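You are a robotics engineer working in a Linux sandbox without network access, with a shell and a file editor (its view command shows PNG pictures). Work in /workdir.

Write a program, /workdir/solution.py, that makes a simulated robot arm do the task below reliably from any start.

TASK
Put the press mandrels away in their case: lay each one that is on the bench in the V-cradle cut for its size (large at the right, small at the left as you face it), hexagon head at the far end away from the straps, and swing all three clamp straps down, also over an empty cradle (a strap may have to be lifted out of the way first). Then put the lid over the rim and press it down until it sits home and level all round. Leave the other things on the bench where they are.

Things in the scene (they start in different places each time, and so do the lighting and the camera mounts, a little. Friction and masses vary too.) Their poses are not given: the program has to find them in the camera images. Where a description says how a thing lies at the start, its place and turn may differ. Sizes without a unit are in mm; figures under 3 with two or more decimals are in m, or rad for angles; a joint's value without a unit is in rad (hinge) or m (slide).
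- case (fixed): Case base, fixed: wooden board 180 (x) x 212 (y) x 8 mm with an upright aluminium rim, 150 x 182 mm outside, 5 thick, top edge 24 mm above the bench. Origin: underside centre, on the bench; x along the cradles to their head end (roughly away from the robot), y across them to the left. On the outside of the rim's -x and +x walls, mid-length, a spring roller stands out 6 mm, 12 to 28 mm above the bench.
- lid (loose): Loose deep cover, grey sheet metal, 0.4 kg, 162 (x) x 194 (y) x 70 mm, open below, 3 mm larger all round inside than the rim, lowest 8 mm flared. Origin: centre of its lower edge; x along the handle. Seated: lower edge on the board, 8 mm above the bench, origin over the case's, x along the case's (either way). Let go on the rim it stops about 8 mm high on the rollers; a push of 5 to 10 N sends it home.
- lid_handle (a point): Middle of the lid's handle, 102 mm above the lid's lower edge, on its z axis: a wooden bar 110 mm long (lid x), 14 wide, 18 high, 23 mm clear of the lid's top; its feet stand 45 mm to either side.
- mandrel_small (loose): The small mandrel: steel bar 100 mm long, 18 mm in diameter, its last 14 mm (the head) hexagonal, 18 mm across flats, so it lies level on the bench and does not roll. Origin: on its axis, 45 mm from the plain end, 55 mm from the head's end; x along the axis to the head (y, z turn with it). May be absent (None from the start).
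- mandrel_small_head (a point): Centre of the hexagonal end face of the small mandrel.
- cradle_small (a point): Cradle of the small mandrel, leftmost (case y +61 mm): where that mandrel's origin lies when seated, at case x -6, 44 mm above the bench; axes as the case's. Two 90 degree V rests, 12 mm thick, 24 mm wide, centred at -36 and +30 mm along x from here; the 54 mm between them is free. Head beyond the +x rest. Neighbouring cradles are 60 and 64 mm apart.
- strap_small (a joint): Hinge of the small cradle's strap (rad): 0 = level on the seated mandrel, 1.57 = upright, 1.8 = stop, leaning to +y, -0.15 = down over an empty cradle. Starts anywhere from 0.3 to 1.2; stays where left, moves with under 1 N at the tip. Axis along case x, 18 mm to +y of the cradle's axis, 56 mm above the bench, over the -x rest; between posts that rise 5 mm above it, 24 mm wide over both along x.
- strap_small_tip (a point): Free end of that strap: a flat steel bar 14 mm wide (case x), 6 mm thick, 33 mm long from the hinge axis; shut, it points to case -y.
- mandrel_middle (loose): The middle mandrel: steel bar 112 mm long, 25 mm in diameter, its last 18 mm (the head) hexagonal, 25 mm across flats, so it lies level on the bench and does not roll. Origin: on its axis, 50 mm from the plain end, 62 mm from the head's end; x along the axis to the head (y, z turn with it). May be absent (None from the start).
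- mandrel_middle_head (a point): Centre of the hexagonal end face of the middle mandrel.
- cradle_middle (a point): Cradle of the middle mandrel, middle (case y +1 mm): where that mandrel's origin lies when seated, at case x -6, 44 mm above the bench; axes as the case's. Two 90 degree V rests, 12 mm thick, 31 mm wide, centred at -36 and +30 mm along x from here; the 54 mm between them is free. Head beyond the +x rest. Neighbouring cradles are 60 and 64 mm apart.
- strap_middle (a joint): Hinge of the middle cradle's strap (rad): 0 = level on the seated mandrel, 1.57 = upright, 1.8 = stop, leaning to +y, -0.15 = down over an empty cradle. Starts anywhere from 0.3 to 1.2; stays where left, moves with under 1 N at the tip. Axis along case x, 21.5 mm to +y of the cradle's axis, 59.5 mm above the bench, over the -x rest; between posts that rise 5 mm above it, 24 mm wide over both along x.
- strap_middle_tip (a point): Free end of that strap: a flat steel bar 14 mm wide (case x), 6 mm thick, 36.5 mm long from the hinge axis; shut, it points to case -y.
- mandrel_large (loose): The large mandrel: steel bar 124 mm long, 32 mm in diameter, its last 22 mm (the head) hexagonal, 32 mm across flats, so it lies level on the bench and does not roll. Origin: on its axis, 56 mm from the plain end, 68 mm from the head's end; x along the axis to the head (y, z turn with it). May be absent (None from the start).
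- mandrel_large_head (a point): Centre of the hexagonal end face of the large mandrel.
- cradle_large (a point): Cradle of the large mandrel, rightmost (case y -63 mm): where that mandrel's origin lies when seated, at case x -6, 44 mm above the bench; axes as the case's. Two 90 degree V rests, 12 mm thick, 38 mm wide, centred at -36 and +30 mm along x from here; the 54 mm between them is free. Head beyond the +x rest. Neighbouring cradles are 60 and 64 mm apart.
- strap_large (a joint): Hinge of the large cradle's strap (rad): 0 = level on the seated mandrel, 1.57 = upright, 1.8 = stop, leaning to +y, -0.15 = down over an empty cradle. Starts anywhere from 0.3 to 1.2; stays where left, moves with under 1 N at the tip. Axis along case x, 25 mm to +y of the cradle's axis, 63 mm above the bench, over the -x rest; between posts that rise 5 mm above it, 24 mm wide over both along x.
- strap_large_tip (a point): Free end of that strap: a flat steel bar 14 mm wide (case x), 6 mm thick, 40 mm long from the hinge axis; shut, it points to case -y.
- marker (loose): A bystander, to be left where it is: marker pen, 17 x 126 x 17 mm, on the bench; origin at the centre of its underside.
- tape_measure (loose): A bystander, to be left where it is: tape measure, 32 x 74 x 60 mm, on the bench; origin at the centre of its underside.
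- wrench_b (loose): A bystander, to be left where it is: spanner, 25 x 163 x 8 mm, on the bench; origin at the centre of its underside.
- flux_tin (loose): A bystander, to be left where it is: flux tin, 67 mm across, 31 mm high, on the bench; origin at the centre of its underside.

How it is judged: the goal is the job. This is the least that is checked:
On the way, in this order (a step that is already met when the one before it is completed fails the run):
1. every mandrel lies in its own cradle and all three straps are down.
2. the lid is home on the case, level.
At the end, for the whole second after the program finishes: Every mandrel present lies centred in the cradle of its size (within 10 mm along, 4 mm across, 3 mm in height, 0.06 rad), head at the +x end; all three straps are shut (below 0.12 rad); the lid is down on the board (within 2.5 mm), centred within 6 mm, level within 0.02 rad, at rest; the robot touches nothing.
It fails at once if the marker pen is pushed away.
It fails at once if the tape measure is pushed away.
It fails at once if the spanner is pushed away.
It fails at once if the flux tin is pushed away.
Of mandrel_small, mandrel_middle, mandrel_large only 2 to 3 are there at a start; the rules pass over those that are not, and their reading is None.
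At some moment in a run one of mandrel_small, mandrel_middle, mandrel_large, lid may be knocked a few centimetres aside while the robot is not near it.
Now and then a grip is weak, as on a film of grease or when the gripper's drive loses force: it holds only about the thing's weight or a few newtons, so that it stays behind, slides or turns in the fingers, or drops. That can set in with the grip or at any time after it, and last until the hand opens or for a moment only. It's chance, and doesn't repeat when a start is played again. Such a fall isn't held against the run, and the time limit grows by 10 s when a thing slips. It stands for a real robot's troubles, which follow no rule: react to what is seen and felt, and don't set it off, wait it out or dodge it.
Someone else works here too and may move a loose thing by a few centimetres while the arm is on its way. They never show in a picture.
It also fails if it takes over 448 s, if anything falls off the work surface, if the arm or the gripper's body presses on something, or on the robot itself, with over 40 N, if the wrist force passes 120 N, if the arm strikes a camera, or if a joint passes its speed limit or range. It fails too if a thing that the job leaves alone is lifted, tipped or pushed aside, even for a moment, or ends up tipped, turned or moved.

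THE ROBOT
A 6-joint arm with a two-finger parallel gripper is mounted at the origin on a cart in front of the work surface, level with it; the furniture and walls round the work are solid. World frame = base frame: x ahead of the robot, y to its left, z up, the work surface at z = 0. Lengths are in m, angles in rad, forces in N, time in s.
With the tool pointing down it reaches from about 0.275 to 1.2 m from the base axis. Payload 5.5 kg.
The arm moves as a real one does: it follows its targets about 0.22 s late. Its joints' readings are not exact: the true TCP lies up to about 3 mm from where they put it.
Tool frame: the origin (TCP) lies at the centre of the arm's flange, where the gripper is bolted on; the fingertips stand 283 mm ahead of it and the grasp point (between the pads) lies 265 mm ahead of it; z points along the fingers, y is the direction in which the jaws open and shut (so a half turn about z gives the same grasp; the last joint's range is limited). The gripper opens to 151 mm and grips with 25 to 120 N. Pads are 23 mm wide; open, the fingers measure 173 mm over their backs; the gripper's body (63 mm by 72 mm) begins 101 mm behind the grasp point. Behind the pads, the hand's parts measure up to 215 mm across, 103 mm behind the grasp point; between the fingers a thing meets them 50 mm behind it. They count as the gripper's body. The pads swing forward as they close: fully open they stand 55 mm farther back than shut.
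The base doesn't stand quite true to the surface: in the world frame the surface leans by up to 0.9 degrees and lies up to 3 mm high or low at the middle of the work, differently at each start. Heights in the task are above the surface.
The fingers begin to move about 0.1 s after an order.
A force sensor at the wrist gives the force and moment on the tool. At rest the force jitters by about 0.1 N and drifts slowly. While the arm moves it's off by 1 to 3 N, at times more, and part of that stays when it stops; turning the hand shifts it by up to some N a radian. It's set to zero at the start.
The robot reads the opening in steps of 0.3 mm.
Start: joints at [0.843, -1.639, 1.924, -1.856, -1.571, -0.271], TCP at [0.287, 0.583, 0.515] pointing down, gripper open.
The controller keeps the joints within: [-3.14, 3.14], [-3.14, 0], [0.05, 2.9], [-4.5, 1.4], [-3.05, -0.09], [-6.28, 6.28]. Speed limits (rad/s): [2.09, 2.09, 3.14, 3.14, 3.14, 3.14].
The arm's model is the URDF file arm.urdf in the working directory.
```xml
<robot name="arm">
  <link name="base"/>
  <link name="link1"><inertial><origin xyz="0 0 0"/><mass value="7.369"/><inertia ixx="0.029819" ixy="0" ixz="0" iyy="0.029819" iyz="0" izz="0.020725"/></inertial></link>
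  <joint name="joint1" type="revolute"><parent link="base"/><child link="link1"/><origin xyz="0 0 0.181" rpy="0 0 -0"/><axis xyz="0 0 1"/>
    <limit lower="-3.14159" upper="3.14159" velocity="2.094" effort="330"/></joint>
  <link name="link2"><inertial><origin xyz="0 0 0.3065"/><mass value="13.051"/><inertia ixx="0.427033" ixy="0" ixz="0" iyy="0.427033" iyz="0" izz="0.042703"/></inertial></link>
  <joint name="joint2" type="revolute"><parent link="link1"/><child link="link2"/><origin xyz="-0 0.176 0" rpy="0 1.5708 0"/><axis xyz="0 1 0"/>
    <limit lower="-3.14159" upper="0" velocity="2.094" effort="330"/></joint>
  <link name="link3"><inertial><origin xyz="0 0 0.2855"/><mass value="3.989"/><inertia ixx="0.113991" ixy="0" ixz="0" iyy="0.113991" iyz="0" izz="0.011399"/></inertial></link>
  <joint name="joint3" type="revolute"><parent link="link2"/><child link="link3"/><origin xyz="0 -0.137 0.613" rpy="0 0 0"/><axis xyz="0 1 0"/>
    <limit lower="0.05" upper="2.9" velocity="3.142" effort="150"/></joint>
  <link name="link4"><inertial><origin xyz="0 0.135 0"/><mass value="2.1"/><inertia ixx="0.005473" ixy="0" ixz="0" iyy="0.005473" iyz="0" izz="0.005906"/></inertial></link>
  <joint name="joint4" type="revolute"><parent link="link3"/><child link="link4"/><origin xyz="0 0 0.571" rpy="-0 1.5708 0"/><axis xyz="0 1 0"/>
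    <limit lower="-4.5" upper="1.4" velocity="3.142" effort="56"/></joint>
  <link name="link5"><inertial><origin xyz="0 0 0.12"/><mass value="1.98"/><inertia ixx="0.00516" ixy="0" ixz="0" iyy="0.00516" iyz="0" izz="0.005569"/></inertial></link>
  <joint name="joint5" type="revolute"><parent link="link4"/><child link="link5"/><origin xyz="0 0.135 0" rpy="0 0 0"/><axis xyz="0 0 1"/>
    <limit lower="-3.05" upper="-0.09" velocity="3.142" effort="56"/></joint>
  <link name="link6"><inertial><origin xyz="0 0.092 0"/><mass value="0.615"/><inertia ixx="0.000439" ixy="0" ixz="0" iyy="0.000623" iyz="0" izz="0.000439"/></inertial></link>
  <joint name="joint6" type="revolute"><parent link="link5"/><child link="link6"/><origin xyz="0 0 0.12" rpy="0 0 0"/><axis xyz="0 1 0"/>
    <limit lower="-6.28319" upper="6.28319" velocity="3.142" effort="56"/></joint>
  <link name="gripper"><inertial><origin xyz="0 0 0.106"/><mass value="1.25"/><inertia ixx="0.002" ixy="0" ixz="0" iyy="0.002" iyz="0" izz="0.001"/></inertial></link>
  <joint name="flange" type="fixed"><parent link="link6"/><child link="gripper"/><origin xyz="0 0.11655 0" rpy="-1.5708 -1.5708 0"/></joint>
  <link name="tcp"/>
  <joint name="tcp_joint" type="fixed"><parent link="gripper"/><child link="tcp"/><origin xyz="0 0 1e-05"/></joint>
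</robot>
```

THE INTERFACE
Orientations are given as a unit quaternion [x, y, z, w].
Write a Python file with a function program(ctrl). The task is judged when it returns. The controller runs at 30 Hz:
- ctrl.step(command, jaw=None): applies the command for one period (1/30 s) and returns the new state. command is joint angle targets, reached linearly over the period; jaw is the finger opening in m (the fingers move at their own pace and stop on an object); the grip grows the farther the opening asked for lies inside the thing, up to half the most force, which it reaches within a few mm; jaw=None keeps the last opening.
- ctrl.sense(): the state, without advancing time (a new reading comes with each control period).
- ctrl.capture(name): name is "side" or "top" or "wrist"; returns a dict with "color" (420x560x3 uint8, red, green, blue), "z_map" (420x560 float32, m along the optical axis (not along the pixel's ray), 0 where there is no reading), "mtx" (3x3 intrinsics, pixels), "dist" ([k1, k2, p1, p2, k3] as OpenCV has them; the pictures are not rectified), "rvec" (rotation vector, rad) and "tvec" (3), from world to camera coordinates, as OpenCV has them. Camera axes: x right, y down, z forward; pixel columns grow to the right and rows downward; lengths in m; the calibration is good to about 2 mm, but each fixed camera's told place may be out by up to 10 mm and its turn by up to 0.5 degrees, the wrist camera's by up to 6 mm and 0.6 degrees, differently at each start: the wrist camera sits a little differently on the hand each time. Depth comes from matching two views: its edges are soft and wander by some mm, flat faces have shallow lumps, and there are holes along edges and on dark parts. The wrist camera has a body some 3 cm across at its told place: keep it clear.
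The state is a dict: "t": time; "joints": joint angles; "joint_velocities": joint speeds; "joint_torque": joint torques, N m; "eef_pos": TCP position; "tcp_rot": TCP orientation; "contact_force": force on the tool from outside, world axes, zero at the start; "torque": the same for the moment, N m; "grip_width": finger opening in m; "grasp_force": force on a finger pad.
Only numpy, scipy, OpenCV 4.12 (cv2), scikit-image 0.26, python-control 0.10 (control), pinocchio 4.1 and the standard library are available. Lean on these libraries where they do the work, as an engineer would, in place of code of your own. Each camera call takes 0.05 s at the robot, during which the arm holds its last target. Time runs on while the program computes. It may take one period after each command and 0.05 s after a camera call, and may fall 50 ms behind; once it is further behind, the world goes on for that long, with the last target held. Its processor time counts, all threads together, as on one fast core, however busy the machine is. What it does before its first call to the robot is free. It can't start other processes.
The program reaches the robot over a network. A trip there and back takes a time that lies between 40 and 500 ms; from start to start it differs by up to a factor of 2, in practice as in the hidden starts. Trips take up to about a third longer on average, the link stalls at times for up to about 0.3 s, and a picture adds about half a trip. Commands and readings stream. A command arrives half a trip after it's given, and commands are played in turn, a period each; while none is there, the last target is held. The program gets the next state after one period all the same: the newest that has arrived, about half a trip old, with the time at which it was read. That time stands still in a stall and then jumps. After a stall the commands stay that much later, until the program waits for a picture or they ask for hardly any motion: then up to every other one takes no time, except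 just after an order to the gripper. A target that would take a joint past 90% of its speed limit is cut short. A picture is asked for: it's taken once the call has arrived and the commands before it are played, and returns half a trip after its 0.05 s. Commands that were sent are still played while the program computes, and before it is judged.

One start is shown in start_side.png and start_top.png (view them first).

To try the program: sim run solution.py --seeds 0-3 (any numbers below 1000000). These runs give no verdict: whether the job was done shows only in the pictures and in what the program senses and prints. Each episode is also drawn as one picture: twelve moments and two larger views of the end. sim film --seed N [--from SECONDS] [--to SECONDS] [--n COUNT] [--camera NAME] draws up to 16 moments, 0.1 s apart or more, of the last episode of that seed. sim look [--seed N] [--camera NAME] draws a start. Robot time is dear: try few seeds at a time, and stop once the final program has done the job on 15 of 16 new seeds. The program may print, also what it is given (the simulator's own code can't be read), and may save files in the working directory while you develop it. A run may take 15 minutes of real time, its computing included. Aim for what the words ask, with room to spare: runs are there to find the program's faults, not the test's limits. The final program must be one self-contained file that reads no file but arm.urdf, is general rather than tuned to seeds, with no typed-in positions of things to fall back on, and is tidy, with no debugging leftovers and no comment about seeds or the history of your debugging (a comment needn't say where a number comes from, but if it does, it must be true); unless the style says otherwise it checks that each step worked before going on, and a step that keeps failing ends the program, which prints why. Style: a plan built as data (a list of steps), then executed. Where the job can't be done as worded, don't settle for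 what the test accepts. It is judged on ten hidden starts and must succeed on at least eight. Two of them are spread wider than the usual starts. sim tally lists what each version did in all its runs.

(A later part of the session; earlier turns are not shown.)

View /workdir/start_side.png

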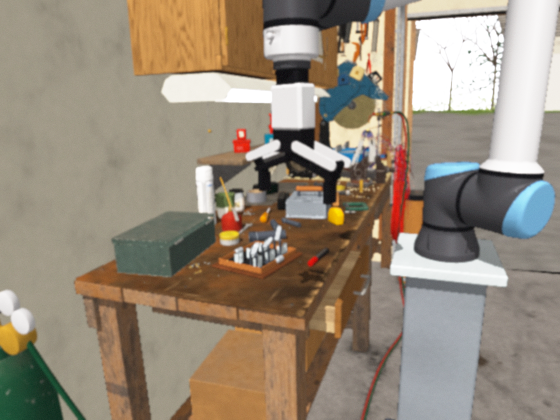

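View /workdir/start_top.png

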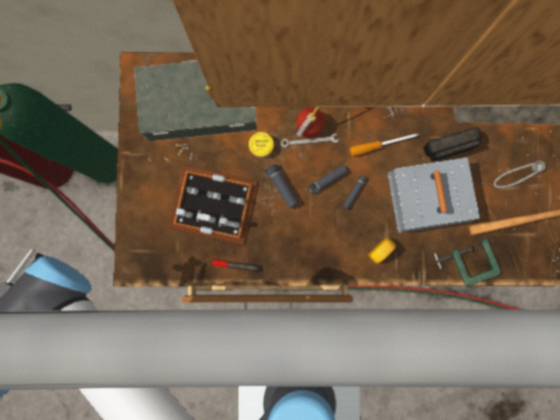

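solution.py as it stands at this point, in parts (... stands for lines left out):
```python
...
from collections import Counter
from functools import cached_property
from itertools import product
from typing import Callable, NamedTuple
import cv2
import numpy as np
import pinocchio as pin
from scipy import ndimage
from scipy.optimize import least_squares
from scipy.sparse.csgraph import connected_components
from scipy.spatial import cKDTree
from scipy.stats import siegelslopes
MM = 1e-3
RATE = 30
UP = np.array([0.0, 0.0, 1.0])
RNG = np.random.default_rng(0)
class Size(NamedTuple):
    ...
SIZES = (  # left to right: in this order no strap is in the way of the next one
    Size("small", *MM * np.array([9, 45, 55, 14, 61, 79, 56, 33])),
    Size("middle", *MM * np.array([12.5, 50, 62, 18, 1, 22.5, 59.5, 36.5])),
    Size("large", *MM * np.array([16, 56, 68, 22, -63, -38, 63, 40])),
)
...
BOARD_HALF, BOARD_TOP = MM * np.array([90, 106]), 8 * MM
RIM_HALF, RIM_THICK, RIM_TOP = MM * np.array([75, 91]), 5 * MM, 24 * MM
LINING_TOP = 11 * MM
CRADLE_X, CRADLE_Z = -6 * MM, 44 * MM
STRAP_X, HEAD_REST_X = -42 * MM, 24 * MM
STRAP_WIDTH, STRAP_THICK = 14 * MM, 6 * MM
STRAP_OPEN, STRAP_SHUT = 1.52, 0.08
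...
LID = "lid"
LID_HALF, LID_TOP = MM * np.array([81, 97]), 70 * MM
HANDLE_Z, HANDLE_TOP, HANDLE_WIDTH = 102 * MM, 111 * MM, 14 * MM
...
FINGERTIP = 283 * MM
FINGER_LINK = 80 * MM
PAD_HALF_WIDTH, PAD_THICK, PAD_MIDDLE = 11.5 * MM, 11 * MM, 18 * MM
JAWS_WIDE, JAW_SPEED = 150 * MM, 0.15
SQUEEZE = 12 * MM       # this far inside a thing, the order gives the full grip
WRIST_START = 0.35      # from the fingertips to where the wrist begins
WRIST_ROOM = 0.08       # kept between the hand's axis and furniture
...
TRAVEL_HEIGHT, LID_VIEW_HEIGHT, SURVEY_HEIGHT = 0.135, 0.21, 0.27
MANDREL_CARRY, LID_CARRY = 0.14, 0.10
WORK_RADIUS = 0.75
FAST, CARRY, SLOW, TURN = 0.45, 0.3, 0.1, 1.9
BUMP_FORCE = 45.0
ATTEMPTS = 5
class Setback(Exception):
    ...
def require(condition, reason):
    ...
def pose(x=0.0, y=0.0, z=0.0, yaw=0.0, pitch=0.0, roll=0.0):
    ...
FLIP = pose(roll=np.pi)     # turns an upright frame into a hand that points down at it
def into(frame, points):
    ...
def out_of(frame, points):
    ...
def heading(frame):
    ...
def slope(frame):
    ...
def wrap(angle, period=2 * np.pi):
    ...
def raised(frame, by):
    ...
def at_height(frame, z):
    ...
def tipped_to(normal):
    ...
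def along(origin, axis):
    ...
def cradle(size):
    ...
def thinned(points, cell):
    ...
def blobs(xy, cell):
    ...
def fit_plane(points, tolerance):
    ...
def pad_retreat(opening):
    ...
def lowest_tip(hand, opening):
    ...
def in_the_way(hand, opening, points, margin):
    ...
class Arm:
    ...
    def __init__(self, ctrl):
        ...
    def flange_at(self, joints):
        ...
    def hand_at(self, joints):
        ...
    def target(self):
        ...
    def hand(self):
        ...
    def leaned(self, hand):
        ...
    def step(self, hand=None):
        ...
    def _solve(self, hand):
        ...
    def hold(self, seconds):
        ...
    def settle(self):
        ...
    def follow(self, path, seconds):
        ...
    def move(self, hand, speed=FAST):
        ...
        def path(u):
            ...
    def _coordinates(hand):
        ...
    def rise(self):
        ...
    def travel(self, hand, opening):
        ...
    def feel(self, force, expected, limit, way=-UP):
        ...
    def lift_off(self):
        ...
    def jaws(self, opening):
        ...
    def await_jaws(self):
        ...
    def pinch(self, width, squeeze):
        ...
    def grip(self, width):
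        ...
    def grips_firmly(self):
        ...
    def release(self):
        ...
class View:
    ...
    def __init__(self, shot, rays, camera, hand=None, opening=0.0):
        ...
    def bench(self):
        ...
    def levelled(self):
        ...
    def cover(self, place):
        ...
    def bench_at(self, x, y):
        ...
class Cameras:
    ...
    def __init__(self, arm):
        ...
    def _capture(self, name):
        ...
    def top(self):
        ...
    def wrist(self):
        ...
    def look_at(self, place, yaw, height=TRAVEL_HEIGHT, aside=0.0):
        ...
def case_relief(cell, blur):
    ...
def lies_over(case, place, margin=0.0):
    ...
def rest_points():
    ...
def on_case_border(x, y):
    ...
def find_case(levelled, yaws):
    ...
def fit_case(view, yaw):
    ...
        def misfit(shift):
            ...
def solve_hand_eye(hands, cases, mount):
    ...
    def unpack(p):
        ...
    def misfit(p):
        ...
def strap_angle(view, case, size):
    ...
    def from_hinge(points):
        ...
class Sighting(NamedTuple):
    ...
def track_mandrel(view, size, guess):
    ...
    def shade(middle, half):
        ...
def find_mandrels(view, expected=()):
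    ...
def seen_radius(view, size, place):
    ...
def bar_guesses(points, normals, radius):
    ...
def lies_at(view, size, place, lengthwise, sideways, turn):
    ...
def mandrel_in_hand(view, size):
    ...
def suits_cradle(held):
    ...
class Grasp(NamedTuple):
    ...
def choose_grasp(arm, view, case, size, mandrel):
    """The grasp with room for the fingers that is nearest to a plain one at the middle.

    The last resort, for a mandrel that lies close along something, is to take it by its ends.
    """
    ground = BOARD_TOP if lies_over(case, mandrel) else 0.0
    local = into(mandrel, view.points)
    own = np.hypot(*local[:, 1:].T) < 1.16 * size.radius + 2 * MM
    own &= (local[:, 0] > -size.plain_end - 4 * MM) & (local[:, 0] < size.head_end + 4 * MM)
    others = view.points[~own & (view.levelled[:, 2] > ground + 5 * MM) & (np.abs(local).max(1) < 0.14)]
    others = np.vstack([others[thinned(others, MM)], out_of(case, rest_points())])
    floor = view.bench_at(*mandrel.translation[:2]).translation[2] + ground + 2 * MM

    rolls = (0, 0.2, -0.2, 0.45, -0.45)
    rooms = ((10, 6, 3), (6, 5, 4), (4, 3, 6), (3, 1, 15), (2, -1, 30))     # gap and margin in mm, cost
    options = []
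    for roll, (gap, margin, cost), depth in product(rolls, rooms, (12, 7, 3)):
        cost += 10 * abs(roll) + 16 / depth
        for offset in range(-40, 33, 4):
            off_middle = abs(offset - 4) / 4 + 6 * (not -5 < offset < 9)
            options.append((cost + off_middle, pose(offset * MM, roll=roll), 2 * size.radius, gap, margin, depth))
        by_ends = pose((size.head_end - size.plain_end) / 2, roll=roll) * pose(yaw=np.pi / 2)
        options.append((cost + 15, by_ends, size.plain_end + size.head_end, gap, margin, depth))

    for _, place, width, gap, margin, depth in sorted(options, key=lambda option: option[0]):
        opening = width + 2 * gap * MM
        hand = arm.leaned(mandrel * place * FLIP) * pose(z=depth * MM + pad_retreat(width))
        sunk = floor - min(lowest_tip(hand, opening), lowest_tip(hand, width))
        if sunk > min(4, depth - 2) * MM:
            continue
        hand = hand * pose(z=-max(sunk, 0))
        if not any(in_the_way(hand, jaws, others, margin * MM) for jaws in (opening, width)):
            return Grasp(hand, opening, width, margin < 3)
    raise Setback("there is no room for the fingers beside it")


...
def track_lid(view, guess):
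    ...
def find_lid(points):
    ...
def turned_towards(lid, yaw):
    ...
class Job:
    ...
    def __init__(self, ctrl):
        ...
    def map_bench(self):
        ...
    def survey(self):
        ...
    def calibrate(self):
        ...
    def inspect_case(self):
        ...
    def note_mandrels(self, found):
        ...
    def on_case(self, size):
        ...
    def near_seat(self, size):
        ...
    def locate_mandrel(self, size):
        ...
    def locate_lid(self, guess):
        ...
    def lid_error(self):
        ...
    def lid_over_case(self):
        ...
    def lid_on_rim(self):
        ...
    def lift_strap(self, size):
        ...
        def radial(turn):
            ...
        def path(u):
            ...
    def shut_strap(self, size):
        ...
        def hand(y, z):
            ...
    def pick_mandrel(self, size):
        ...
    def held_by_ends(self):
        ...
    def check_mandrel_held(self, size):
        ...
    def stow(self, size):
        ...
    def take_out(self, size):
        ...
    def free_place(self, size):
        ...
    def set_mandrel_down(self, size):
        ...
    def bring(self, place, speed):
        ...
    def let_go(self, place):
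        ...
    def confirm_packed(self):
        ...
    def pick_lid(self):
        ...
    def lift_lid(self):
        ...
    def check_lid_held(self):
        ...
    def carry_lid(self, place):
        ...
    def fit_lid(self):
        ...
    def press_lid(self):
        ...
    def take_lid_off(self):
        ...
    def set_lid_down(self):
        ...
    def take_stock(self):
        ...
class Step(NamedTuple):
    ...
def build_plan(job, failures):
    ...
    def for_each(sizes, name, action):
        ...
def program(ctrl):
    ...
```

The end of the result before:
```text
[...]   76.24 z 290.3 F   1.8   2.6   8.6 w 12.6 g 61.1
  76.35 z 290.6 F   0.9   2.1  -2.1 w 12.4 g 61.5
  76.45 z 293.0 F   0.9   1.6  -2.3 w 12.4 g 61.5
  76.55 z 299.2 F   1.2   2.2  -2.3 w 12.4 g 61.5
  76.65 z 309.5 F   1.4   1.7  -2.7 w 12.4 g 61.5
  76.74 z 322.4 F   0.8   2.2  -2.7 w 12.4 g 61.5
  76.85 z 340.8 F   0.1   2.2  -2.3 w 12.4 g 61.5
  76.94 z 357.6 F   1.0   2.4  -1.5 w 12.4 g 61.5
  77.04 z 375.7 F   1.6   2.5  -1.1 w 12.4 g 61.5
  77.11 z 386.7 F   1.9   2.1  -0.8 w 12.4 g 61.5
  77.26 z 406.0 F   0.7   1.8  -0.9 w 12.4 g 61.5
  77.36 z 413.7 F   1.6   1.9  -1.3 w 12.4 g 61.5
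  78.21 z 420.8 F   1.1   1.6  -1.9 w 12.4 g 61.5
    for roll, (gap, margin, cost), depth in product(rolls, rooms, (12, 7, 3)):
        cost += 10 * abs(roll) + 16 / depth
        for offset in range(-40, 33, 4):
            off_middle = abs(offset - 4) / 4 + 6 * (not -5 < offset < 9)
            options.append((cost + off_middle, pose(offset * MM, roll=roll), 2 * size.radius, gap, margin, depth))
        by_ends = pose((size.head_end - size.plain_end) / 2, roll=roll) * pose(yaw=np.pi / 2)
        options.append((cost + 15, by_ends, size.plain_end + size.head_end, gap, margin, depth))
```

```bash
cd /workdir; python3 - <<'E'
s=open('solution.py').read()
def rep(a,b):
    global s
    assert s.count(a)==1,a
    s=s.replace(a,b)
rep('''            options.append((cost + off_middle, pose(offset * MM, roll=roll), 2 * size.radius, gap, margin, depth))
''','''            by_sides = pose(offset * MM, roll=roll)
            options.append((cost + off_middle, by_sides, 2 * size.radius, gap, margin, depth))
''')
open('solution.py','w').write(s)
E
sed -n '1,480p' solution.py
```

```bash
cd /workdir; sed -n '480,870p' solution.py
```

```text
"""Stow the press mandrels in their case, shut the straps and press the lid home.

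The plan is a list of steps built from what the cameras have seen. Every step checks its own
result. After a setback the robot takes stock and builds the plan anew; a step that keeps
failing ends the program.

Poses are given in the bench frame (the base frame, levelled with the bench top). A hand pose
is the tool frame moved forward to the tips of the shut fingers.
"""
from collections import Counter
from functools import cached_property
from itertools import product
from typing import Callable, NamedTuple

import cv2
import numpy as np
import pinocchio as pin
from scipy import ndimage
from scipy.optimize import least_squares
from scipy.sparse.csgraph import connected_components
from scipy.spatial import cKDTree
from scipy.stats import siegelslopes

MM = 1e-3
RATE = 30
UP = np.array([0.0, 0.0, 1.0])
RNG = np.random.default_rng(0)


class Size(NamedTuple):
    """A mandrel with its cradle and strap."""
    name: str
    radius: float
    plain_end: float    # distance from the mandrel's origin
    head_end: float     # distance from the mandrel's origin
    head: float         # length of the hexagon
    cradle_y: float     # case frame
    hinge_y: float      # case frame
    hinge_z: float
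    strap: float        # length from the hinge


SIZES = (  # left to right: in this order no strap is in the way of the next one
    Size("small", *MM * np.array([9, 45, 55, 14, 61, 79, 56, 33])),
    Size("middle", *MM * np.array([12.5, 50, 62, 18, 1, 22.5, 59.5, 36.5])),
    Size("large", *MM * np.array([16, 56, 68, 22, -63, -38, 63, 40])),
)

# The case, in its own frame
BOARD_HALF, BOARD_TOP = MM * np.array([90, 106]), 8 * MM
RIM_HALF, RIM_THICK, RIM_TOP = MM * np.array([75, 91]), 5 * MM, 24 * MM
LINING_TOP = 11 * MM
CRADLE_X, CRADLE_Z = -6 * MM, 44 * MM
STRAP_X, HEAD_REST_X = -42 * MM, 24 * MM
STRAP_WIDTH, STRAP_THICK = 14 * MM, 6 * MM
STRAP_OPEN, STRAP_SHUT = 1.52, 0.08

# The lid, in its own frame
LID = "lid"
LID_HALF, LID_TOP = MM * np.array([81, 97]), 70 * MM
HANDLE_Z, HANDLE_TOP, HANDLE_WIDTH = 102 * MM, 111 * MM, 14 * MM

# The hand
FINGERTIP = 283 * MM
FINGER_LINK = 80 * MM
PAD_HALF_WIDTH, PAD_THICK, PAD_MIDDLE = 11.5 * MM, 11 * MM, 18 * MM
JAWS_WIDE, JAW_SPEED = 150 * MM, 0.15
SQUEEZE = 12 * MM       # this far inside a thing, the order gives the full grip
WRIST_START = 0.35      # from the fingertips to where the wrist begins
WRIST_ROOM = 0.08       # kept between the hand's axis and furniture

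# Heights of the fingertips or of the carried thing, and other limits of motion
TRAVEL_HEIGHT, LID_VIEW_HEIGHT, SURVEY_HEIGHT = 0.135, 0.21, 0.27
MANDREL_CARRY, LID_CARRY = 0.14, 0.10
WORK_RADIUS = 0.75
FAST, CARRY, SLOW, TURN = 0.45, 0.3, 0.1, 1.9
BUMP_FORCE = 45.0
ATTEMPTS = 5


class Setback(Exception):
    """A step did not have the effect it should have."""


def require(condition, reason):
    if not condition:
        raise Setback(reason)


# ------------------------------------------------------------------------------ geometry

def pose(x=0.0, y=0.0, z=0.0, yaw=0.0, pitch=0.0, roll=0.0):
    return pin.SE3(pin.rpy.rpyToMatrix(roll, pitch, yaw), np.array([x, y, z], float))


FLIP = pose(roll=np.pi)     # turns an upright frame into a hand that points down at it


def into(frame, points):
    return (points - frame.translation) @ frame.rotation


def out_of(frame, points):
    return points @ frame.rotation.T + frame.translation


def heading(frame):
    return np.arctan2(frame.rotation[1, 0], frame.rotation[0, 0])


def slope(frame):
    return np.arccos(min(1.0, abs(frame.rotation[2, 2])))


def wrap(angle, period=2 * np.pi):
    return (angle + period / 2) % period - period / 2


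def raised(frame, by):
    return pose(z=by) * frame


def at_height(frame, z):
    return raised(frame, z - frame.translation[2])


def tipped_to(normal):
    """The smallest rotation that takes z to the normal."""
    return pin.Quaternion.FromTwoVectors(UP, np.asarray(normal, float)).matrix()


def along(origin, axis):
    """The frame with its x along the axis and its y level."""
    return pose(*origin, np.arctan2(axis[1], axis[0]), -np.arctan2(axis[2], np.hypot(*axis[:2])))


def cradle(size):
    return pose(CRADLE_X, size.cradle_y, CRADLE_Z)


def thinned(points, cell):
    """Indices of one point for each cube of this size."""
    cells = np.floor(points / cell).astype(np.int64)
    return np.unique(cells @ [1 << 40, 1 << 20, 1], return_index=True)[1]


def blobs(xy, cell):
    """Masks of the connected patches among these points, largest first."""
    if len(xy) == 0:
        return
    index = tuple(((xy - xy.min(0)) / cell).astype(int).T)
    grid = np.zeros([i.max() + 1 for i in index], bool)
    grid[index] = True
    labels = ndimage.label(grid, np.ones((3, 3)))[0][index]
    for label, _ in Counter(labels.tolist()).most_common():
        yield labels == label


def fit_plane(points, tolerance):
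    """A frame on the roughly level plane that holds most of the points."""
    require(len(points) > 200, "the surface looked for is not in view")
    sample = points[RNG.integers(len(points), size=4000)].astype(float)
    a, b, c = sample[RNG.integers(len(sample), size=(3, 100))]
    normals = np.cross(b - a, c - a)
    normals /= np.linalg.norm(normals, axis=1, keepdims=True) + 1e-12
    votes = (np.abs(sample @ normals.T - np.sum(a * normals, 1)) < tolerance).sum(0)
    best = np.argmax(votes * (np.abs(normals[:, 2]) > 0.6))
    centre, normal = a[best], normals[best]
    for _ in range(3):
        inliers = sample[np.abs((sample - centre) @ normal) < tolerance]
        centre, normal = inliers.mean(0), np.linalg.eigh(np.cov(inliers.T))[1][:, 0]
    return pin.SE3(tipped_to(normal * np.sign(normal[2])), centre)


def pad_retreat(opening):
    """How far the fingertips stand behind their shut place."""
    return FINGER_LINK - np.sqrt(FINGER_LINK ** 2 - (opening / 2) ** 2)


def lowest_tip(hand, opening):
    corners = [(x * PAD_HALF_WIDTH, y * (opening / 2 + PAD_THICK), -pad_retreat(opening))
               for x, y in product((-1, 1), repeat=2)]
    return out_of(hand, np.array(corners))[:, 2].min()


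def in_the_way(hand, opening, points, margin):
    """Whether the fingers would meet these points as they come in along the hand's axis."""
    x, y, z = into(hand, points).T
    x, y, behind = np.abs(x) - margin, np.abs(y) - opening / 2 - margin, -z - pad_retreat(opening)
    pads = (x < PAD_HALF_WIDTH) & (y < PAD_THICK) & (behind > -2 * MM)
    knuckles = (x < PAD_HALF_WIDTH) & (y < 22 * MM) & (behind > 36 * MM)
    links = (x < 20 * MM) & (y < 36 * MM) & (behind > 56 * MM)
    return np.count_nonzero(pads | knuckles | links) > 5


# ------------------------------------------------------------------------------ the arm

class Arm:
    """Straight-line and force-guarded motion of the hand, and its jaws."""

    def __init__(self, ctrl):
        self.ctrl = ctrl
        self.model = pin.buildModelFromUrdf("arm.urdf")
        self.data = self.model.createData()
        self.tcp = self.model.getFrameId("tcp")
        self.bench = pose()             # the bench frame in the base frame
        self.overhang = (np.inf, 0, 0)  # front, left side and underside of what hangs over the bench
        self.state = ctrl.sense()
        self.joints = np.array(self.state["joints"], float)
        self.opening = self.state["grip_width"]
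        self.jaw_steps = 0              # periods until the jaws are where they were sent
        self.width = None               # of what the jaws were closed on
        self.carrying = False

    def flange_at(self, joints):
        pin.framesForwardKinematics(self.model, self.data, np.asarray(joints, float))
        return self.data.oMf[self.tcp].copy()

    def hand_at(self, joints):
        return self.bench.actInv(self.flange_at(joints)) * pose(z=FINGERTIP)

    @property
    def target(self):
        return self.hand_at(self.joints)

    @property
    def hand(self):
        return self.hand_at(self.state["joints"])

    def leaned(self, hand):
        """The pose, leaned about the fingertips just enough to keep the wrist off the overhang."""
        front, left, underside = self.overhang
        tip, back = hand.translation, -hand.rotation[:, 2]
        lever = max(WRIST_START, underside - tip[2])
        wrist = tip + lever * back
        limit = front - WRIST_ROOM + max(0.0, wrist[1] - left - WRIST_ROOM / 2)
        if wrist[0] <= limit:
            return hand
        lean = np.arcsin(max(-0.5, (limit - tip[0]) / lever)) - np.arcsin(back[0])
        return pin.SE3(pose(pitch=lean).rotation @ hand.rotation, tip)

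    def step(self, hand=None):
        """One control period towards this hand pose, or holding the last one."""
        if hand is not None:
            self.joints = self._solve(self.leaned(hand))
        self.state = self.ctrl.step(self.joints, self.opening)
        self.jaw_steps -= 1
        if self.carrying and self.state["grip_width"] < self.opening + 2.5 * MM:
            self.carrying = False
            raise Setback("it slipped out of the fingers")

    def _solve(self, hand):
        goal = self.bench * hand * pose(z=-FINGERTIP)
        joints = self.joints.copy()
        for _ in range(10):
            error = pin.log6(self.flange_at(joints).actInv(goal)).vector
            if np.abs(error).max() < 1e-6:
                break
            jacobian = pin.computeFrameJacobian(self.model, self.data, joints, self.tcp)
            joints += np.linalg.solve(jacobian, error)
        room = np.minimum(joints - self.model.lowerPositionLimit,
                          self.model.upperPositionLimit - joints)
        require(room.min() > 0.03 and np.abs(joints - self.joints).max() < 0.15, "out of reach")
        return joints

    def hold(self, seconds):
        for _ in range(round(seconds * RATE)):
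            self.step()

    def settle(self):
        """Wait until the readings show the arm at rest on its target; return the force there."""
        for _ in range(3 * RATE):
            self.step()
            if (np.abs(self.state["joints"] - self.joints).max() < 2e-3
                    and np.abs(self.state["joint_velocities"]).max() < 5e-3):
                break
        forces = []
        for _ in range(4):
            self.step()
            forces.append(self.state["contact_force"])
        return np.mean(forces, 0)

    def follow(self, path, seconds):
        """Run path(u) from u = 0 to 1 with a smooth start and stop; back off from a bump."""
        start_force = np.linalg.norm(self.state["contact_force"])
        for u in np.linspace(0, 1, int(seconds * RATE) + 2)[1:]:
            self.step(path(u ** 3 * (10 - 15 * u + 6 * u ** 2)))
            if np.linalg.norm(self.state["contact_force"]) > max(BUMP_FORCE, start_force + 25):
                self.joints = np.array(self.state["joints"], float)
                self.hold(0.5)
                raise Setback("the hand bumped into something")

    def move(self, hand, speed=FAST):
        """Go there in a straight line; speed is the peak speed."""
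        start, end = self._coordinates(self.target), self._coordinates(self.leaned(hand))
        nominal = self.joints[0] - self.joints[5]
        start[3] = nominal + wrap(start[3] - nominal)
        end[3] = start[3] + wrap(end[3] - start[3])
        if abs(end[3]) > 4.5:       # stay well within the last joint's range
            end[3] = wrap(end[3])
        change = end - start
        distance, tilt = np.linalg.norm(change[:3]), np.linalg.norm(change[4:])
        if distance < 0.1 * MM and max(abs(change[3]), tilt) < 1e-3:
            return

        def path(u):
            x, y, z, yaw, tilt_x, tilt_y = start + u * change
            rotation = pin.exp3(np.array([tilt_x, tilt_y, 0.0])) @ (pose(yaw=yaw) * FLIP).rotation
            return pin.SE3(rotation, np.array([x, y, z]))

        seconds = 1.875 * max(distance / speed, abs(change[3]) / TURN, tilt / 0.5)
        self.follow(path, max(seconds, 2 * np.sqrt(distance), 0.25))

    @staticmethod
    def _coordinates(hand):
        tilt = tipped_to(-hand.rotation[:, 2])
        level = tilt.T @ hand.rotation
        return np.r_[hand.translation, np.arctan2(level[1, 0], level[0, 0]), pin.log3(tilt)[:2]]

    def rise(self):
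        if self.target.translation[2] < TRAVEL_HEIGHT - 15 * MM:
            self.move(at_height(self.target, TRAVEL_HEIGHT), CARRY)

    def travel(self, hand, opening):
        """Take the empty hand up, across and in along its own axis, setting the jaws on the way."""
        self.rise()
        self.jaws(opening)
        hand = self.leaned(hand)
        below = max(0.0, TRAVEL_HEIGHT - hand.translation[2])
        self.move(hand * pose(z=below / hand.rotation[2, 2]))
        self.await_jaws()
        self.move(hand, 2 * SLOW)

    def feel(self, force, expected, limit, way=-UP):
        """Move the hand until it meets this force; return how far it went, or None at the limit.

        The target leads the reported position by only a little, least where contact is expected,
        and beyond that it merely creeps on. That bounds the force however late the readings come.
        """
        rest_force = self.settle()
        start, origin = self.target, self.hand.translation
        sent = 0.0
        while sent < limit + 6 * MM:
            gone = (self.hand.translation - origin) @ way
            if (rest_force - self.state["contact_force"]) @ way > force:
                self.move(pose(*gone * way) * start)
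                return gone
            if gone > limit:
                return None
            lead = np.clip((expected - gone) / 2, 0, 2 * MM) + 1.3 * MM
            sent += np.clip(gone + lead - sent, 0.7 * MM / RATE, 12 * MM / RATE)
            self.step(pose(*sent * way) * start)
        raise Setback("the hand is held up on its way")

    def lift_off(self):
        """Lift the load a little, gently, and give it up if it turns out to be stuck."""
        if self.feel(35.0, 0.0, 5 * MM, UP) is not None:
            self.carrying = False
            raise Setback("it is stuck")

    def jaws(self, opening):
        if opening != self.opening:
            self.jaw_steps = round(RATE * (abs(opening - self.opening) / JAW_SPEED + 0.2))
        self.opening, self.carrying = opening, False

    def await_jaws(self):
        while self.jaw_steps > 0:
            self.step()

    def pinch(self, width, squeeze):
        self.hold(0.3)
        self.width = width
        self.jaws(width - squeeze)
        self.await_jaws()

    def grip(self, width):
        """Close on a thing of this width with the full grip, and check that it is held."""
        self.pinch(width, SQUEEZE)
        for _ in range(2 * RATE):
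            self.step()
            if self.grips_firmly():
                break
        self.hold(0.2)
        require(self.grips_firmly(), "the fingers got no firm grip")
        require(width - 9 * MM < self.state["grip_width"] < width,
                "the fingers closed on something of another width")
        self.carrying = True

    def grips_firmly(self):
        return self.state["grasp_force"] > 35

    def release(self):
        if self.width is not None:
            self.jaws(self.width + 10 * MM)
            self.await_jaws()
            self.hold(0.2)
            self.width = None


# ------------------------------------------------------------------------------ pictures

class View:
    """A picture as points in the bench frame, without the hand and the smeared edges."""

    def __init__(self, shot, rays, camera, hand=None, opening=0.0):
        self.eye, self.hand = camera.translation.copy(), hand
        depth = cv2.medianBlur(shot["z_map"], 3)
        local = rays * depth[..., None]
        points = cv2.transform(local, camera.homogeneous[:3])
        hidden = np.zeros(depth.shape, np.uint8)
        if hand is not None:
            x, _, z = cv2.split(cv2.transform(local, hand.actInv(camera).homogeneous[:3]))
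            behind = -z - pad_retreat(opening)
            pads = (np.abs(x) < 17 * MM) & (behind > -3 * MM)
            links = (np.abs(x) < 30 * MM) & (behind > 50 * MM)
            hidden[(depth > 0) & (pads | links)] = 1
        valid = cv2.dilate(hidden, np.ones((9, 9))) == 0
        valid &= cv2.erode(depth, np.ones((3, 3))) > 0
        hidden[[0, -1]] = hidden[:, [0, -1]] = 1
        fringe = cv2.dilate(hidden, np.ones((21, 21))) > 0

        across, down = (cv2.Sobel(points, cv2.CV_32F, *order, ksize=5)[valid]
                        for order in ((1, 0), (0, 1)))
        normals = np.cross(down, across)
        normals /= np.linalg.norm(normals, axis=1, keepdims=True) + 1e-12
        sight = self.eye - points[valid]
        facing = np.sum(normals * sight, 1) > 0.35 * np.linalg.norm(sight, axis=1)
        valid[valid] = facing
        self.points, self.normals, self.fringe = points[valid], normals[facing], fringe[valid]
        colour = shot["color"][valid].astype(np.float32) + 1
        self.brightness = colour.mean(1)
        greenish = colour[:, 1] > 1.08 * self.brightness
        self.grey = (np.ptp(colour, axis=1) < 0.25 * colour.max(1)) & ~greenish

    @cached_property
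    def bench(self):
        """The bench top as this picture shows it."""
        over_bench = (np.abs(self.points[:, 2]) < 0.03) & (self.points[:, 0] > 0.2)
        return fit_plane(self.points[over_bench], 1.5 * MM)

    @cached_property
    def levelled(self):
        """The points with their height above the bench top as z."""
        return np.c_[self.points[:, :2], into(self.bench, self.points)[:, 2]]

    def cover(self, place):
        """How far in front of this place the sight ends; infinite outside the free part of the picture."""
        distance = np.linalg.norm(place - self.eye)
        x, y, z = into(along(self.eye, place - self.eye), self.points).T
        cone = np.hypot(y, z) < 5 * MM * x / distance
        return distance - x[cone].min() if cone.any() and not self.fringe[cone].any() else np.inf

    def bench_at(self, x, y):
        normal, origin = self.bench.rotation[:, 2], self.bench.translation
        z = origin[2] - normal[:2] @ ([x, y] - origin[:2]) / normal[2]
        return pin.SE3(self.bench.rotation, np.array([x, y, z]))


class Cameras:
    """Takes views, and keeps the correction to the wrist camera's told place on the hand."""

    def __init__(self, arm):
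        self.arm = arm
        self.rays = {}
        self.mount = arm.hand.actInv(self._capture("wrist")[1])
        self.correction = pose()

    def _capture(self, name):
        shot = self.arm.ctrl.capture(name)
        if name not in self.rays:
            rows, columns = shot["z_map"].shape
            pixels = np.mgrid[:columns, :rows].T.reshape(-1, 1, 2).astype(np.float32)
            flat = cv2.undistortPoints(pixels, shot["mtx"], shot["dist"]).reshape(rows, columns, 2)
            self.rays[name] = np.dstack([flat, np.ones((rows, columns), np.float32)])
        to_camera = pin.SE3(pin.exp3(np.ravel(shot["rvec"])), np.ravel(shot["tvec"]))
        return shot, (to_camera * self.arm.bench).inverse()

    def top(self):
        shot, camera = self._capture("top")
        return View(shot, self.rays["top"], camera)
```

```text
        return View(shot, self.rays["top"], camera)

    def wrist(self):
        self.arm.hold(0.45)
        shot, told = self._capture("wrist")
        hand = told * self.mount.inverse()
        camera = hand * self.correction * self.mount
        return View(shot, self.rays["wrist"], camera, hand, self.arm.opening)

    def look_at(self, place, yaw, height=TRAVEL_HEIGHT, aside=0.0):
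        """A wrist view, jaws wide, with the place in the middle of the free part of the picture."""
        self.arm.travel(pose(*place[:2], height, yaw) * pose(-35 * MM, aside) * FLIP, JAWS_WIDE)
        return self.wrist()


# ------------------------------------------------------------------------------ the case

def case_relief(cell, blur):
    """Height map of the board, rim and lining, centred on the case, with x down the rows."""
    reach = round(0.145 / cell)
    x, y = np.abs(np.mgrid[-reach:reach + 1, -reach:reach + 1] * cell)
    relief = np.zeros(x.shape, np.float32)
    for half, top in ((BOARD_HALF, BOARD_TOP), (RIM_HALF, RIM_TOP), (RIM_HALF - RIM_THICK, LINING_TOP)):
        cover = np.clip(np.minimum(half[0] - x, half[1] - y) / cell + 0.5, 0, 1)
        relief += (cover * (top - relief)).astype(np.float32)
    return ndimage.gaussian_filter(relief, blur / cell), reach


def lies_over(case, place, margin=0.0):
    return np.all(np.abs(case.actInv(place).translation[:2]) < BOARD_HALF + margin)


def rest_points():
    """Points on the faces of the six V rests, in the case's frame."""
    return np.array([(x + dx, size.cradle_y + dy, CRADLE_Z - np.sqrt(2) * size.radius + abs(dy))
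                     for size, x in product(SIZES, (STRAP_X, HEAD_REST_X))
                     for dx in MM * np.arange(-6, 7)
                     for dy in np.linspace(-1, 1, 41) * (size.radius + 3 * MM)])


def on_case_border(x, y):
    """Where the relief is all there is: round the rim, clear of rollers, rests and straps."""
    inside = (np.abs(x) < BOARD_HALF[0] + 8 * MM) & (np.abs(y) < BOARD_HALF[1] + 8 * MM)
    border = (np.abs(x) > RIM_HALF[0] - 10 * MM) | (np.abs(y) > RIM_HALF[1] - 11 * MM)
    return (inside & border & (np.abs(y) > 22 * MM)
            & (np.abs(x - STRAP_X) > 20 * MM) & (np.abs(x - HEAD_REST_X) > 12 * MM))


def find_case(levelled, yaws):
    """The case's rough pose, by matching its relief against the heights of the points."""
    cell = 2 * MM
    relief, reach = case_relief(cell, 2 * MM)
    weight = on_case_border(*np.mgrid[-reach:reach + 1, -reach:reach + 1] * cell).astype(np.float32)
    points = levelled[(levelled[:, 2] > -0.02) & (levelled[:, 2] < 0.12)]
    corner = points[:, :2].min(0) - reach * cell
    index = np.rint((points[:, :2] - corner) / cell).astype(int)
    heights = np.full(index.max(0) + reach, np.nan, np.float32)
    heights[tuple(index.T)] = np.clip(points[:, 2], 0, 30 * MM)
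    gap, nearest = ndimage.distance_transform_edt(np.isnan(heights), return_indices=True)
    heights = np.where(gap < 5, heights[tuple(nearest)], np.float32(0))
    matches = []
    for yaw in yaws:
        turn = cv2.getRotationMatrix2D((reach, reach), np.degrees(yaw), 1)
        template, mask = (cv2.warpAffine(image, turn, image.shape) for image in (relief, weight))
        misfit = cv2.matchTemplate(heights, template, cv2.TM_SQDIFF, mask=mask) / mask.sum()
        best = np.unravel_index(np.argmin(misfit), misfit.shape)
        matches.append((misfit[best], *(corner + (np.array(best) + reach) * cell), yaw))
    misfit, x, y, yaw = min(matches)
    require(misfit < (6 * MM) ** 2, "the case is not to be seen")
    return pose(x, y, 0, yaw)


def fit_case(view, yaw):
    """The case's exact pose in a close view, given its rough heading."""
    rough = find_case(view.levelled, [yaw])
    case = view.bench_at(*rough.translation[:2]) * pose(yaw=yaw)
    cell = 0.5 * MM
    relief, reach = case_relief(cell, 2 * MM)
    for _ in range(2):
        local = into(case, view.points)
        local = local[on_case_border(*local[:, :2].T) & (np.abs(local[:, 2] - 12 * MM) < 16 * MM)]

        def misfit(shift):
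            xy = into(pose(*shift[:2], 0, shift[2]), local)[:, :2]
            return (ndimage.map_coordinates(relief, xy.T / cell + reach, float, 1) - local[:, 2]) / MM

        shift = least_squares(misfit, np.zeros(3), loss="soft_l1", f_scale=2,
                              x_scale=[MM, MM, 0.01], xtol=1e-3).x
        case = case * pose(*shift[:2], 0, shift[2])
    return case


def solve_hand_eye(hands, cases, mount):
    """The camera correction and case pose that reconcile the views, and what is left over.

    A shift along the hand's axis does not show in such views and is left at zero.
    """
    pivot = pose(*mount.translation)
    seen = [hand.actInv(case) for hand, case in zip(hands, cases)]

    def unpack(p):
        shift = pin.SE3(pin.exp3(p[2:5]), np.r_[p[:2], 0])
        return pivot * shift * pivot.inverse(), cases[0] * pin.exp6(p[5:])

    def misfit(p):
        correction, case = unpack(p)
        errors = [pin.log6(case.actInv(hand * correction * s)).vector for hand, s in zip(hands, seen)]
        return np.ravel(errors * np.array([1, 1, 1, 0.3, 0.3, 0.1])) / MM

    result = least_squares(misfit, np.zeros(11))
    return *unpack(result.x), np.abs(result.fun).max() * MM


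def strap_angle(view, case, size):
    """The hinge angle at which the strap's visible faces pass through most points."""
    def from_hinge(points):
        x, y, z = into(case, points).T
        return x - STRAP_X, size.hinge_y - y, z - size.hinge_z

    x, y, z = from_hinge(view.points)
    _, eye_y, eye_z = from_hinge(view.eye)
    off_mandrel = np.hypot(y - size.hinge_y + size.cradle_y, z + size.hinge_z - CRADLE_Z)
    near = ((np.abs(x) < 5 * MM) & (z > -8 * MM) & (off_mandrel > size.radius + 1.5 * MM)
            & (np.hypot(y, z) > 12 * MM) & (np.hypot(y, z) < size.strap + 4 * MM))
    angles = np.arange(-0.2, 1.9, 0.01)[:, None]
    cos, sin = np.cos(angles), np.sin(angles)
    out, across = y[near] * cos + z[near] * sin, z[near] * cos - y[near] * sin
    side = np.sign(eye_z * cos - eye_y * sin) * STRAP_THICK / 2
    to_face = np.hypot(across - side, out - np.clip(out, 0, size.strap))
    to_end = np.hypot(np.maximum(np.abs(across) - 1.5 * MM, 0), (out - size.strap) / 2)
    to_end[angles[:, 0] < 1.0] = np.inf
    support = np.exp(-(np.minimum(to_face, to_end) / (1.5 * MM)) ** 2).sum(1)
    return angles[np.argmax(support), 0] if support.max() > 10 else np.nan


# ------------------------------------------------------------------------------ mandrels

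class Sighting(NamedTuple):
    pose: pin.SE3       # placed by the end that x points to
    length: float       # as far as it is seen
    ring: float         # brightness of the ring that marks the head at that end; 0 if there is none


def track_mandrel(view, size, guess):
    """Fit the mandrel near a guessed pose; None if no such steel bar lies there."""
    local = into(guess, view.points)
    near = (np.abs(local[:, 0]) < 0.13) & (np.hypot(*local[:, 1:].T) < size.radius + 15 * MM)
    points, grey, brightness = view.points[near], view.grey[near], view.brightness[near]
    frame = guess
    for band in MM * np.array([5, 2.5, 2]):
        x, y, z = into(frame, points).T
        use = grey & (np.abs(np.hypot(y, z) - size.radius) < band) & (z > 0.3 * size.radius)
        use &= (x > -size.plain_end) & (x < size.head_end)
        if use.sum() < 100:
            return None
        x, y, z = x[use], y[use], z[use]
        fit = least_squares(
            lambda p: (np.hypot(y - p[0] - p[2] * x, z - p[1] - p[3] * x) - size.radius) / MM,
            np.zeros(4), loss="soft_l1", f_scale=0.5, x_scale=[MM, MM, 0.02, 0.02], xtol=1e-3).x
        frame = along(frame.act(np.r_[0, fit[:2]]), frame.rotation @ np.r_[1, fit[2:]])

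    x, y, z = into(frame, points).T
    crest = (np.abs(y) < size.radius / 2) & (z > 0)
    crest &= np.abs(np.hypot(y, z) - size.radius - 0.5 * MM) < 2.2 * MM
    if crest.sum() < 60:
        return None
    order = np.flatnonzero(crest)[np.argsort(x[crest])]
    run = max(np.split(order, np.flatnonzero(np.diff(x[order]) > 8 * MM) + 1), key=len)
    if len(run) < 60 or grey[run].mean() < 0.85:
        return None
    x, brightness = x[run], brightness[run]
    start, end = x[2] - 1.5 * MM, x[-3] + 1.5 * MM     # the very ends are lost in the soft edges

    def shade(middle, half):
        strip = np.abs(x - middle) < half
        return np.median(brightness[strip]) if strip.any() else np.nan

    ring = max([0.0] + [shade(at, MM) for at in end - size.head + MM * np.arange(-7, 2)
                        if shade(at, MM) > 1.13 * max(shade(at + way * 5 * MM, 2 * MM) for way in (-1, 1))])
    return Sighting(frame * pose(end - size.head_end), end - start, ring)


def find_mandrels(view, expected=()):
    """The poses of the mandrels in view, by size.

    The length tells the size, so both ends must be in plain sight unless that size is expected.
    """
    height = view.levelled[:, 2]
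    steel = np.flatnonzero(view.grey & (height > 6 * MM) & (height < 0.13))
    steel = steel[thinned(view.points[steel], 2 * MM)]
    found, doubtful = {}, {}
    for size in reversed(SIZES):    # part of a large bar can pass for a small one, but not the reverse
        for guess in bar_guesses(view.points[steel], view.normals[steel], size.radius):
            both = [track_mandrel(view, size, guess * pose(yaw=yaw)) for yaw in (0, np.pi)]
            if None in both:
                continue
            head = max(both, key=lambda sighting: sighting.ring)
            missing = size.plain_end + size.head_end - head.length
            if not head.ring or not -4 * MM < missing < 7 * MM:
                continue
            place = head.pose * pose(missing / 2)
            taken = any(np.linalg.norm(place.translation - other.translation) < 18 * MM
                        for other in found.values())
            if taken or seen_radius(view, size, place) > size.radius + 1.2 * MM:
                continue
            if all(view.cover(place.act(np.array([x, 0, size.radius]))) < 8 * MM
                   for x in (-size.plain_end - 7 * MM, size.head_end + 7 * MM)):
                found[size] = place
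                break
            if size in expected:
                doubtful.setdefault(size, place)
    return doubtful | found


def seen_radius(view, size, place):
    """The radius of the shaft that lies at this pose; the soft depth makes it seem a little less."""
    x, y, z = into(place, view.points).T
    shaft = (np.abs(x) < 35 * MM) & (z > 0) & (np.abs(np.hypot(y, z) - size.radius) < 3 * MM)
    y, z = y[shaft], z[shaft]
    return least_squares(lambda p: (np.hypot(y - p[0], z - p[1]) - p[2]) / MM, [0, 0, size.radius],
                         loss="soft_l1", x_scale=MM).x[2]


def bar_guesses(points, normals, radius):
    """Frames along the likeliest bars: one radius below a bar's surface its points gather on the axis."""
    cores = (points - radius * normals).astype(float)
    cores = cores[cKDTree(cores).query_ball_point(cores, 2.5 * MM, return_length=True) > 13]
    if len(cores) == 0:
        return
    tree = cKDTree(cores)
    labels = connected_components(tree.sparse_distance_matrix(tree, 3 * MM), directed=False)[1]
    for label, count in Counter(labels.tolist()).most_common(8):
        if count >= 50:
            core = cores[labels == label]
            yield along(core.mean(0), np.linalg.eigh(np.cov(core.T))[1][:, 2])


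def lies_at(view, size, place, lengthwise, sideways, turn):
    """Whether the view shows the mandrel at this pose, head the right way, within these limits."""
    sighting = track_mandrel(view, size, place)
    turned = track_mandrel(view, size, place * pose(size.head_end - size.plain_end, yaw=np.pi))
    if sighting is None or (turned is not None and turned.ring > sighting.ring):
        return False
    error = place.actInv(sighting.pose)
    return (abs(error.translation[0]) < lengthwise and np.hypot(*error.translation[1:]) < sideways
            and np.hypot(*error.rotation[1:, 0]) < turn)


def mandrel_in_hand(view, size):
    """The held mandrel's pose in the hand, from the half that points towards the camera."""
    x, y, z = into(view.hand, view.points).T
    reach = np.hypot(x, z + 5 * MM)
    crest = np.flatnonzero(view.grey & (x > 15 * MM) & (np.abs(y) < 3 * MM) & (reach < size.head_end))
    if len(crest) < 40:
        return None
    crest = crest[::len(crest) // 150 + 1]
    gradient, offset = siegelslopes(z[crest], x[crest])
    guess = pose(z=offset, pitch=-np.arctan(gradient)) * FLIP * pose(z=-size.radius)
    sighting = track_mandrel(view, size, view.hand * guess)
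    if sighting is None:
        return None
    seen = view.hand.actInv(sighting.pose)
    pitch = -np.arctan2(seen.rotation[2, 0], seen.rotation[0, 0])
    return pose(seen.translation[0], 0, seen.translation[2], pitch=pitch) * FLIP


def suits_cradle(held):
    """Whether, held like this, the fingers fit between the rests and clear the upright strap."""
    hand = held.inverse()
    tip, links = hand.translation, hand.act(np.array([0, 0, -70 * MM]))
    return -6 * MM < tip[0] < 9 * MM and -8 * MM < links[0] and slope(hand) < 0.25


class Grasp(NamedTuple):
    hand: pin.SE3
    opening: float
    width: float        # of the mandrel between the pads
    tight: bool         # the fingers may touch something on their way in


def choose_grasp(arm, view, case, size, mandrel):
    """The grasp with room for the fingers that is nearest to a plain one at the middle.

    The last resort, for a mandrel that lies close along something, is to take it by its ends.
    """
    ground = BOARD_TOP if lies_over(case, mandrel) else 0.0
    local = into(mandrel, view.points)
    own = np.hypot(*local[:, 1:].T) < 1.16 * size.radius + 2 * MM
    own &= (local[:, 0] > -size.plain_end - 4 * MM) & (local[:, 0] < size.head_end + 4 * MM)
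    others = view.points[~own & (view.levelled[:, 2] > ground + 5 * MM) & (np.abs(local).max(1) < 0.14)]
    others = np.vstack([others[thinned(others, MM)], out_of(case, rest_points())])
    floor = view.bench_at(*mandrel.translation[:2]).translation[2] + ground + 2 * MM

    rolls = (0, 0.2, -0.2, 0.45, -0.45)
    rooms = ((10, 6, 3), (6, 5, 4), (4, 3, 6), (3, 1, 15), (2, -1, 30))     # gap and margin in mm, cost
    options = []
    for roll, (gap, margin, cost), depth in product(rolls, rooms, (12, 7, 3)):
        cost += 10 * abs(roll) + 16 / depth
        for offset in range(-40, 33, 4):
            off_middle = abs(offset - 4) / 4 + 6 * (not -5 < offset < 9)
            by_sides = pose(offset * MM, roll=roll)
            options.append((cost + off_middle, by_sides, 2 * size.radius, gap, margin, depth))
        by_ends = pose((size.head_end - size.plain_end) / 2, roll=roll) * pose(yaw=np.pi / 2)
        options.append((cost + 15, by_ends, size.plain_end + size.head_end, gap, margin, depth))

    for _, place, width, gap, margin, depth in sorted(options, key=lambda option: option[0]):
        opening = width + 2 * gap * MM
        hand = arm.leaned(mandrel * place * FLIP) * pose(z=depth * MM + pad_retreat(width))
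        sunk = floor - min(lowest_tip(hand, opening), lowest_tip(hand, width))
        if sunk > min(4, depth - 2) * MM:
            continue
        hand = hand * pose(z=-max(sunk, 0))
        if not any(in_the_way(hand, jaws, others, margin * MM) for jaws in (opening, width)):
            return Grasp(hand, opening, width, margin < 3)
    raise Setback("there is no room for the fingers beside it")


# ------------------------------------------------------------------------------ the lid

def track_lid(view, guess):
    """Fit the lid's top and those of its edges that are in view; None if it is not near the guess."""
    local = into(guess * pose(z=LID_TOP), view.points)
    near = np.all(np.abs(local) < np.r_[LID_HALF + 0.03, 0.035], axis=1)
    if near.sum() < 3000:
        return None
    plane = fit_plane(view.points[near], 1.5 * MM)
    start = plane.actInv(guess * pose(z=LID_TOP))
    top = plane * pose(*start.translation[:2], 0, heading(start))
    sheet = np.flatnonzero(near & (np.abs(into(top, view.points)[:, 2]) < 2 * MM))
    sheet = sheet[np.any([b for b in blobs(view.points[sheet, :2], 3 * MM) if b.mean() > 0.15]
                         or [np.zeros(len(sheet), bool)], axis=0)]
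    for _ in range(2):
        xy = into(top, view.points[sheet])[:, :2]
        rows, gaps = [], []
        for axis, sign in product((0, 1), (-1, 1)):
            span = LID_HALF[1 - axis] - 12 * MM
            for at in np.arange(-span, span, 6 * MM):
                strip = np.flatnonzero(np.abs(xy[:, 1 - axis] - at) < 1.5 * MM)
                if len(strip) == 0:
                    continue
                edge = strip[np.argmax(sign * xy[strip, axis])]
                gap = sign * xy[edge, axis] - LID_HALF[axis]
                if abs(gap) < 0.028 and not view.fringe[sheet[edge]]:
                    rows.append([sign, 0, -sign * at, 1] if axis == 0 else [0, sign, sign * at, 1])
                    gaps.append(gap)
        if len(rows) < 25:
            return None
        rows, gaps = np.array(rows), np.array(gaps)
        fit = least_squares(lambda p: (rows @ p - gaps) / MM, np.zeros(4), loss="soft_l1",
                            f_scale=0.5, x_scale=[MM, MM, 0.01, MM])
        top = top * pose(*fit.x[:2], 0, fit.x[2])
    sides = Counter(map(tuple, rows[np.abs(fit.fun) < 2, :2].tolist()))
    if sum(count > 5 for count in sides.values()) < 3 or abs(fit.x[3]) > 5 * MM:
        return None
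    return top * pose(z=-LID_TOP)


def find_lid(points):
    """The lid's rough pose: a raised flat rectangle of its size. None if there is none."""
    points = points[(points[:, 2] > 0.04) & (points[:, 2] < 0.22)]
    points = points[thinned(points, 2 * MM)]
    for blob in blobs(points[:, :2], 5 * MM):
        if blob.sum() < 2000:
            break
        plane = fit_plane(points[blob], 2.5 * MM)
        local = into(plane, points[blob])
        xy = local[np.abs(local[:, 2]) < 3 * MM, :2]
        xy = xy[np.any([b for b in blobs(xy, 4 * MM) if b.mean() > 0.1] or [np.ones(len(xy))], axis=0)]
        centre, sides, degrees = cv2.minAreaRect(xy.astype(np.float32))
        if np.abs(np.sort(sides) - 2 * LID_HALF).max() < 14 * MM:
            yaw = np.radians(degrees) + (np.pi / 2 if sides[0] > sides[1] else 0)
            return plane * pose(*centre, -LID_TOP, wrap(yaw, np.pi))
    return None


def turned_towards(lid, yaw):
    """The lid is the same both ways round: its pose with the heading nearer to this one."""
    return lid * pose(yaw=np.pi * (np.cos(heading(lid) - yaw) < 0))


# ------------------------------------------------------------------------------ the job

class Job:
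    """What the robot knows of the scene, and the steps it can take."""

    def __init__(self, ctrl):
        self.arm = Arm(ctrl)
        self.cameras = Cameras(self.arm)
        self.lane = None        # x of the line along which the bench is searched, and its ends in y
        self.clutter = None     # points of the things that stay on the bench
        self.surveys = 0
```

```bash
cd /workdir; python3 -c "
from solution import *
print(list(bar_guesses(np.zeros((0,3)),np.zeros((0,3)),.01)), find_lid(np.zeros((0,3))))" && md5sum solution.py && time sim run solution.py --seeds 100-103 | tee data/final_a.txt
```

```text
[] None
c2a9b0a291cbc8b9f2e3efcdbe1c6b8c  solution.py
seed 100: ran (191.78 s, 12.1 s of it while the program computed)
  peaks (forces smoothed over 0.04 s; joint_speed as a share of its limit): {'wrist_N': 29.16, 'joint_speed': 0.64}; upsets: ['lid knocked at 8.1 s']
  printed:
       0.0 s  map the bench
       0.0 s  find the things
      14.5 s  calibrate the wrist camera
      37.6 s  inspect the case
      40.4 s  lift the small strap
      48.4 s  lift the middle strap
      56.2 s  lift the large strap
      64.0 s  stow the small mandrel
      85.0 s  stow the middle mandrel
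     104.6 s  stow the large mandrel
     126.3 s  shut the small strap
     134.6 s  shut the middle strap
     143.2 s  shut the large strap
     151.8 s  confirm that all is packed
     153.4 s  put the lid over the rim
     182.4 s  press the lid home
    Done: the mandrels are strapped in and the lid is home.
seed 101: ran (184.72 s, 13.96 s of it while the program computed)
  peaks (forces smoothed over 0.04 s; joint_speed as a share of its limit): {'wrist_N': 31.87, 'joint_speed': 0.73}; upsets: ['mandrel_middle knocked at 30.4 s']
  printed:
       0.0 s  map the bench
       0.0 s  find the things
      15.8 s  calibrate the wrist camera
      40.0 s  inspect the case
      42.7 s  lift the middle strap
      50.6 s  lift the large strap
      58.4 s  stow the middle mandrel
      80.7 s  stow the large mandrel
     102.6 s  shut the small strap
     111.5 s  shut the middle strap
     120.1 s  shut the large strap
     128.8 s  confirm that all is packed
     146.1 s  put the lid over the rim
     175.4 s  press the lid home
    Done: the mandrels are strapped in and the lid is home.
seed 102: ran (170.94 s, 9.26 s of it while the program computed)
  peaks (forces smoothed over 0.04 s; joint_speed as a share of its limit): {'wrist_N': 27.27, 'joint_speed': 0.79}; upsets: ['mandrel_middle knocked at 10.8 s', 'mandrel_small was moved 26 mm at 18.5 s']
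  printed:
       0.0 s  map the bench
       0.0 s  find the things
      13.7 s  calibrate the wrist camera
      32.7 s  inspect the case
      35.4 s  lift the small strap
      43.4 s  lift the middle strap
      51.3 s  stow the small mandrel
      70.5 s  stow the middle mandrel
      91.8 s  shut the small strap
      99.9 s  shut the middle strap
     108.2 s  shut the large strap
     117.3 s  confirm that all is packed
     133.2 s  put the lid over the rim
     161.6 s  press the lid home
    Done: the mandrels are strapped in and the lid is home.
seed 103: ran (184.05 s, 11.63 s of it while the program computed)
  peaks (forces smoothed over 0.04 s; joint_speed as a share of its limit): {'wrist_N': 28.78, 'joint_speed': 0.71}; upsets: ['mandrel_small was moved 18 mm at 21.5 s', 'mandrel_middle knocked at 23.4 s']
  printed:
       0.0 s  map the bench
       0.0 s  find the things
      14.6 s  calibrate the wrist camera
      38.9 s  inspect the case
      41.6 s  lift the small strap
      49.6 s  lift the middle strap
      57.7 s  stow the small mandrel
      80.1 s  stow the middle mandrel
     102.0 s  shut the small strap
     110.3 s  shut the middle strap
     118.7 s  shut the large strap
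     127.8 s  confirm that all is packed
     144.8 s  put the lid over the rim
     174.3 s  press the lid home
    Done: the mandrels are strapped in and the lid is home.
seed 100 drawn, picture: /workdir/pics/film_19_100.png
seed 101 drawn, picture: /workdir/pics/film_19_101.png
seed 102 drawn, picture: /workdir/pics/film_19_102.png
seed 103 drawn, picture: /workdir/pics/film_19_103.png
4 run

real	9m54.863s
user	0m0.038s
sys	0m0.011s
```

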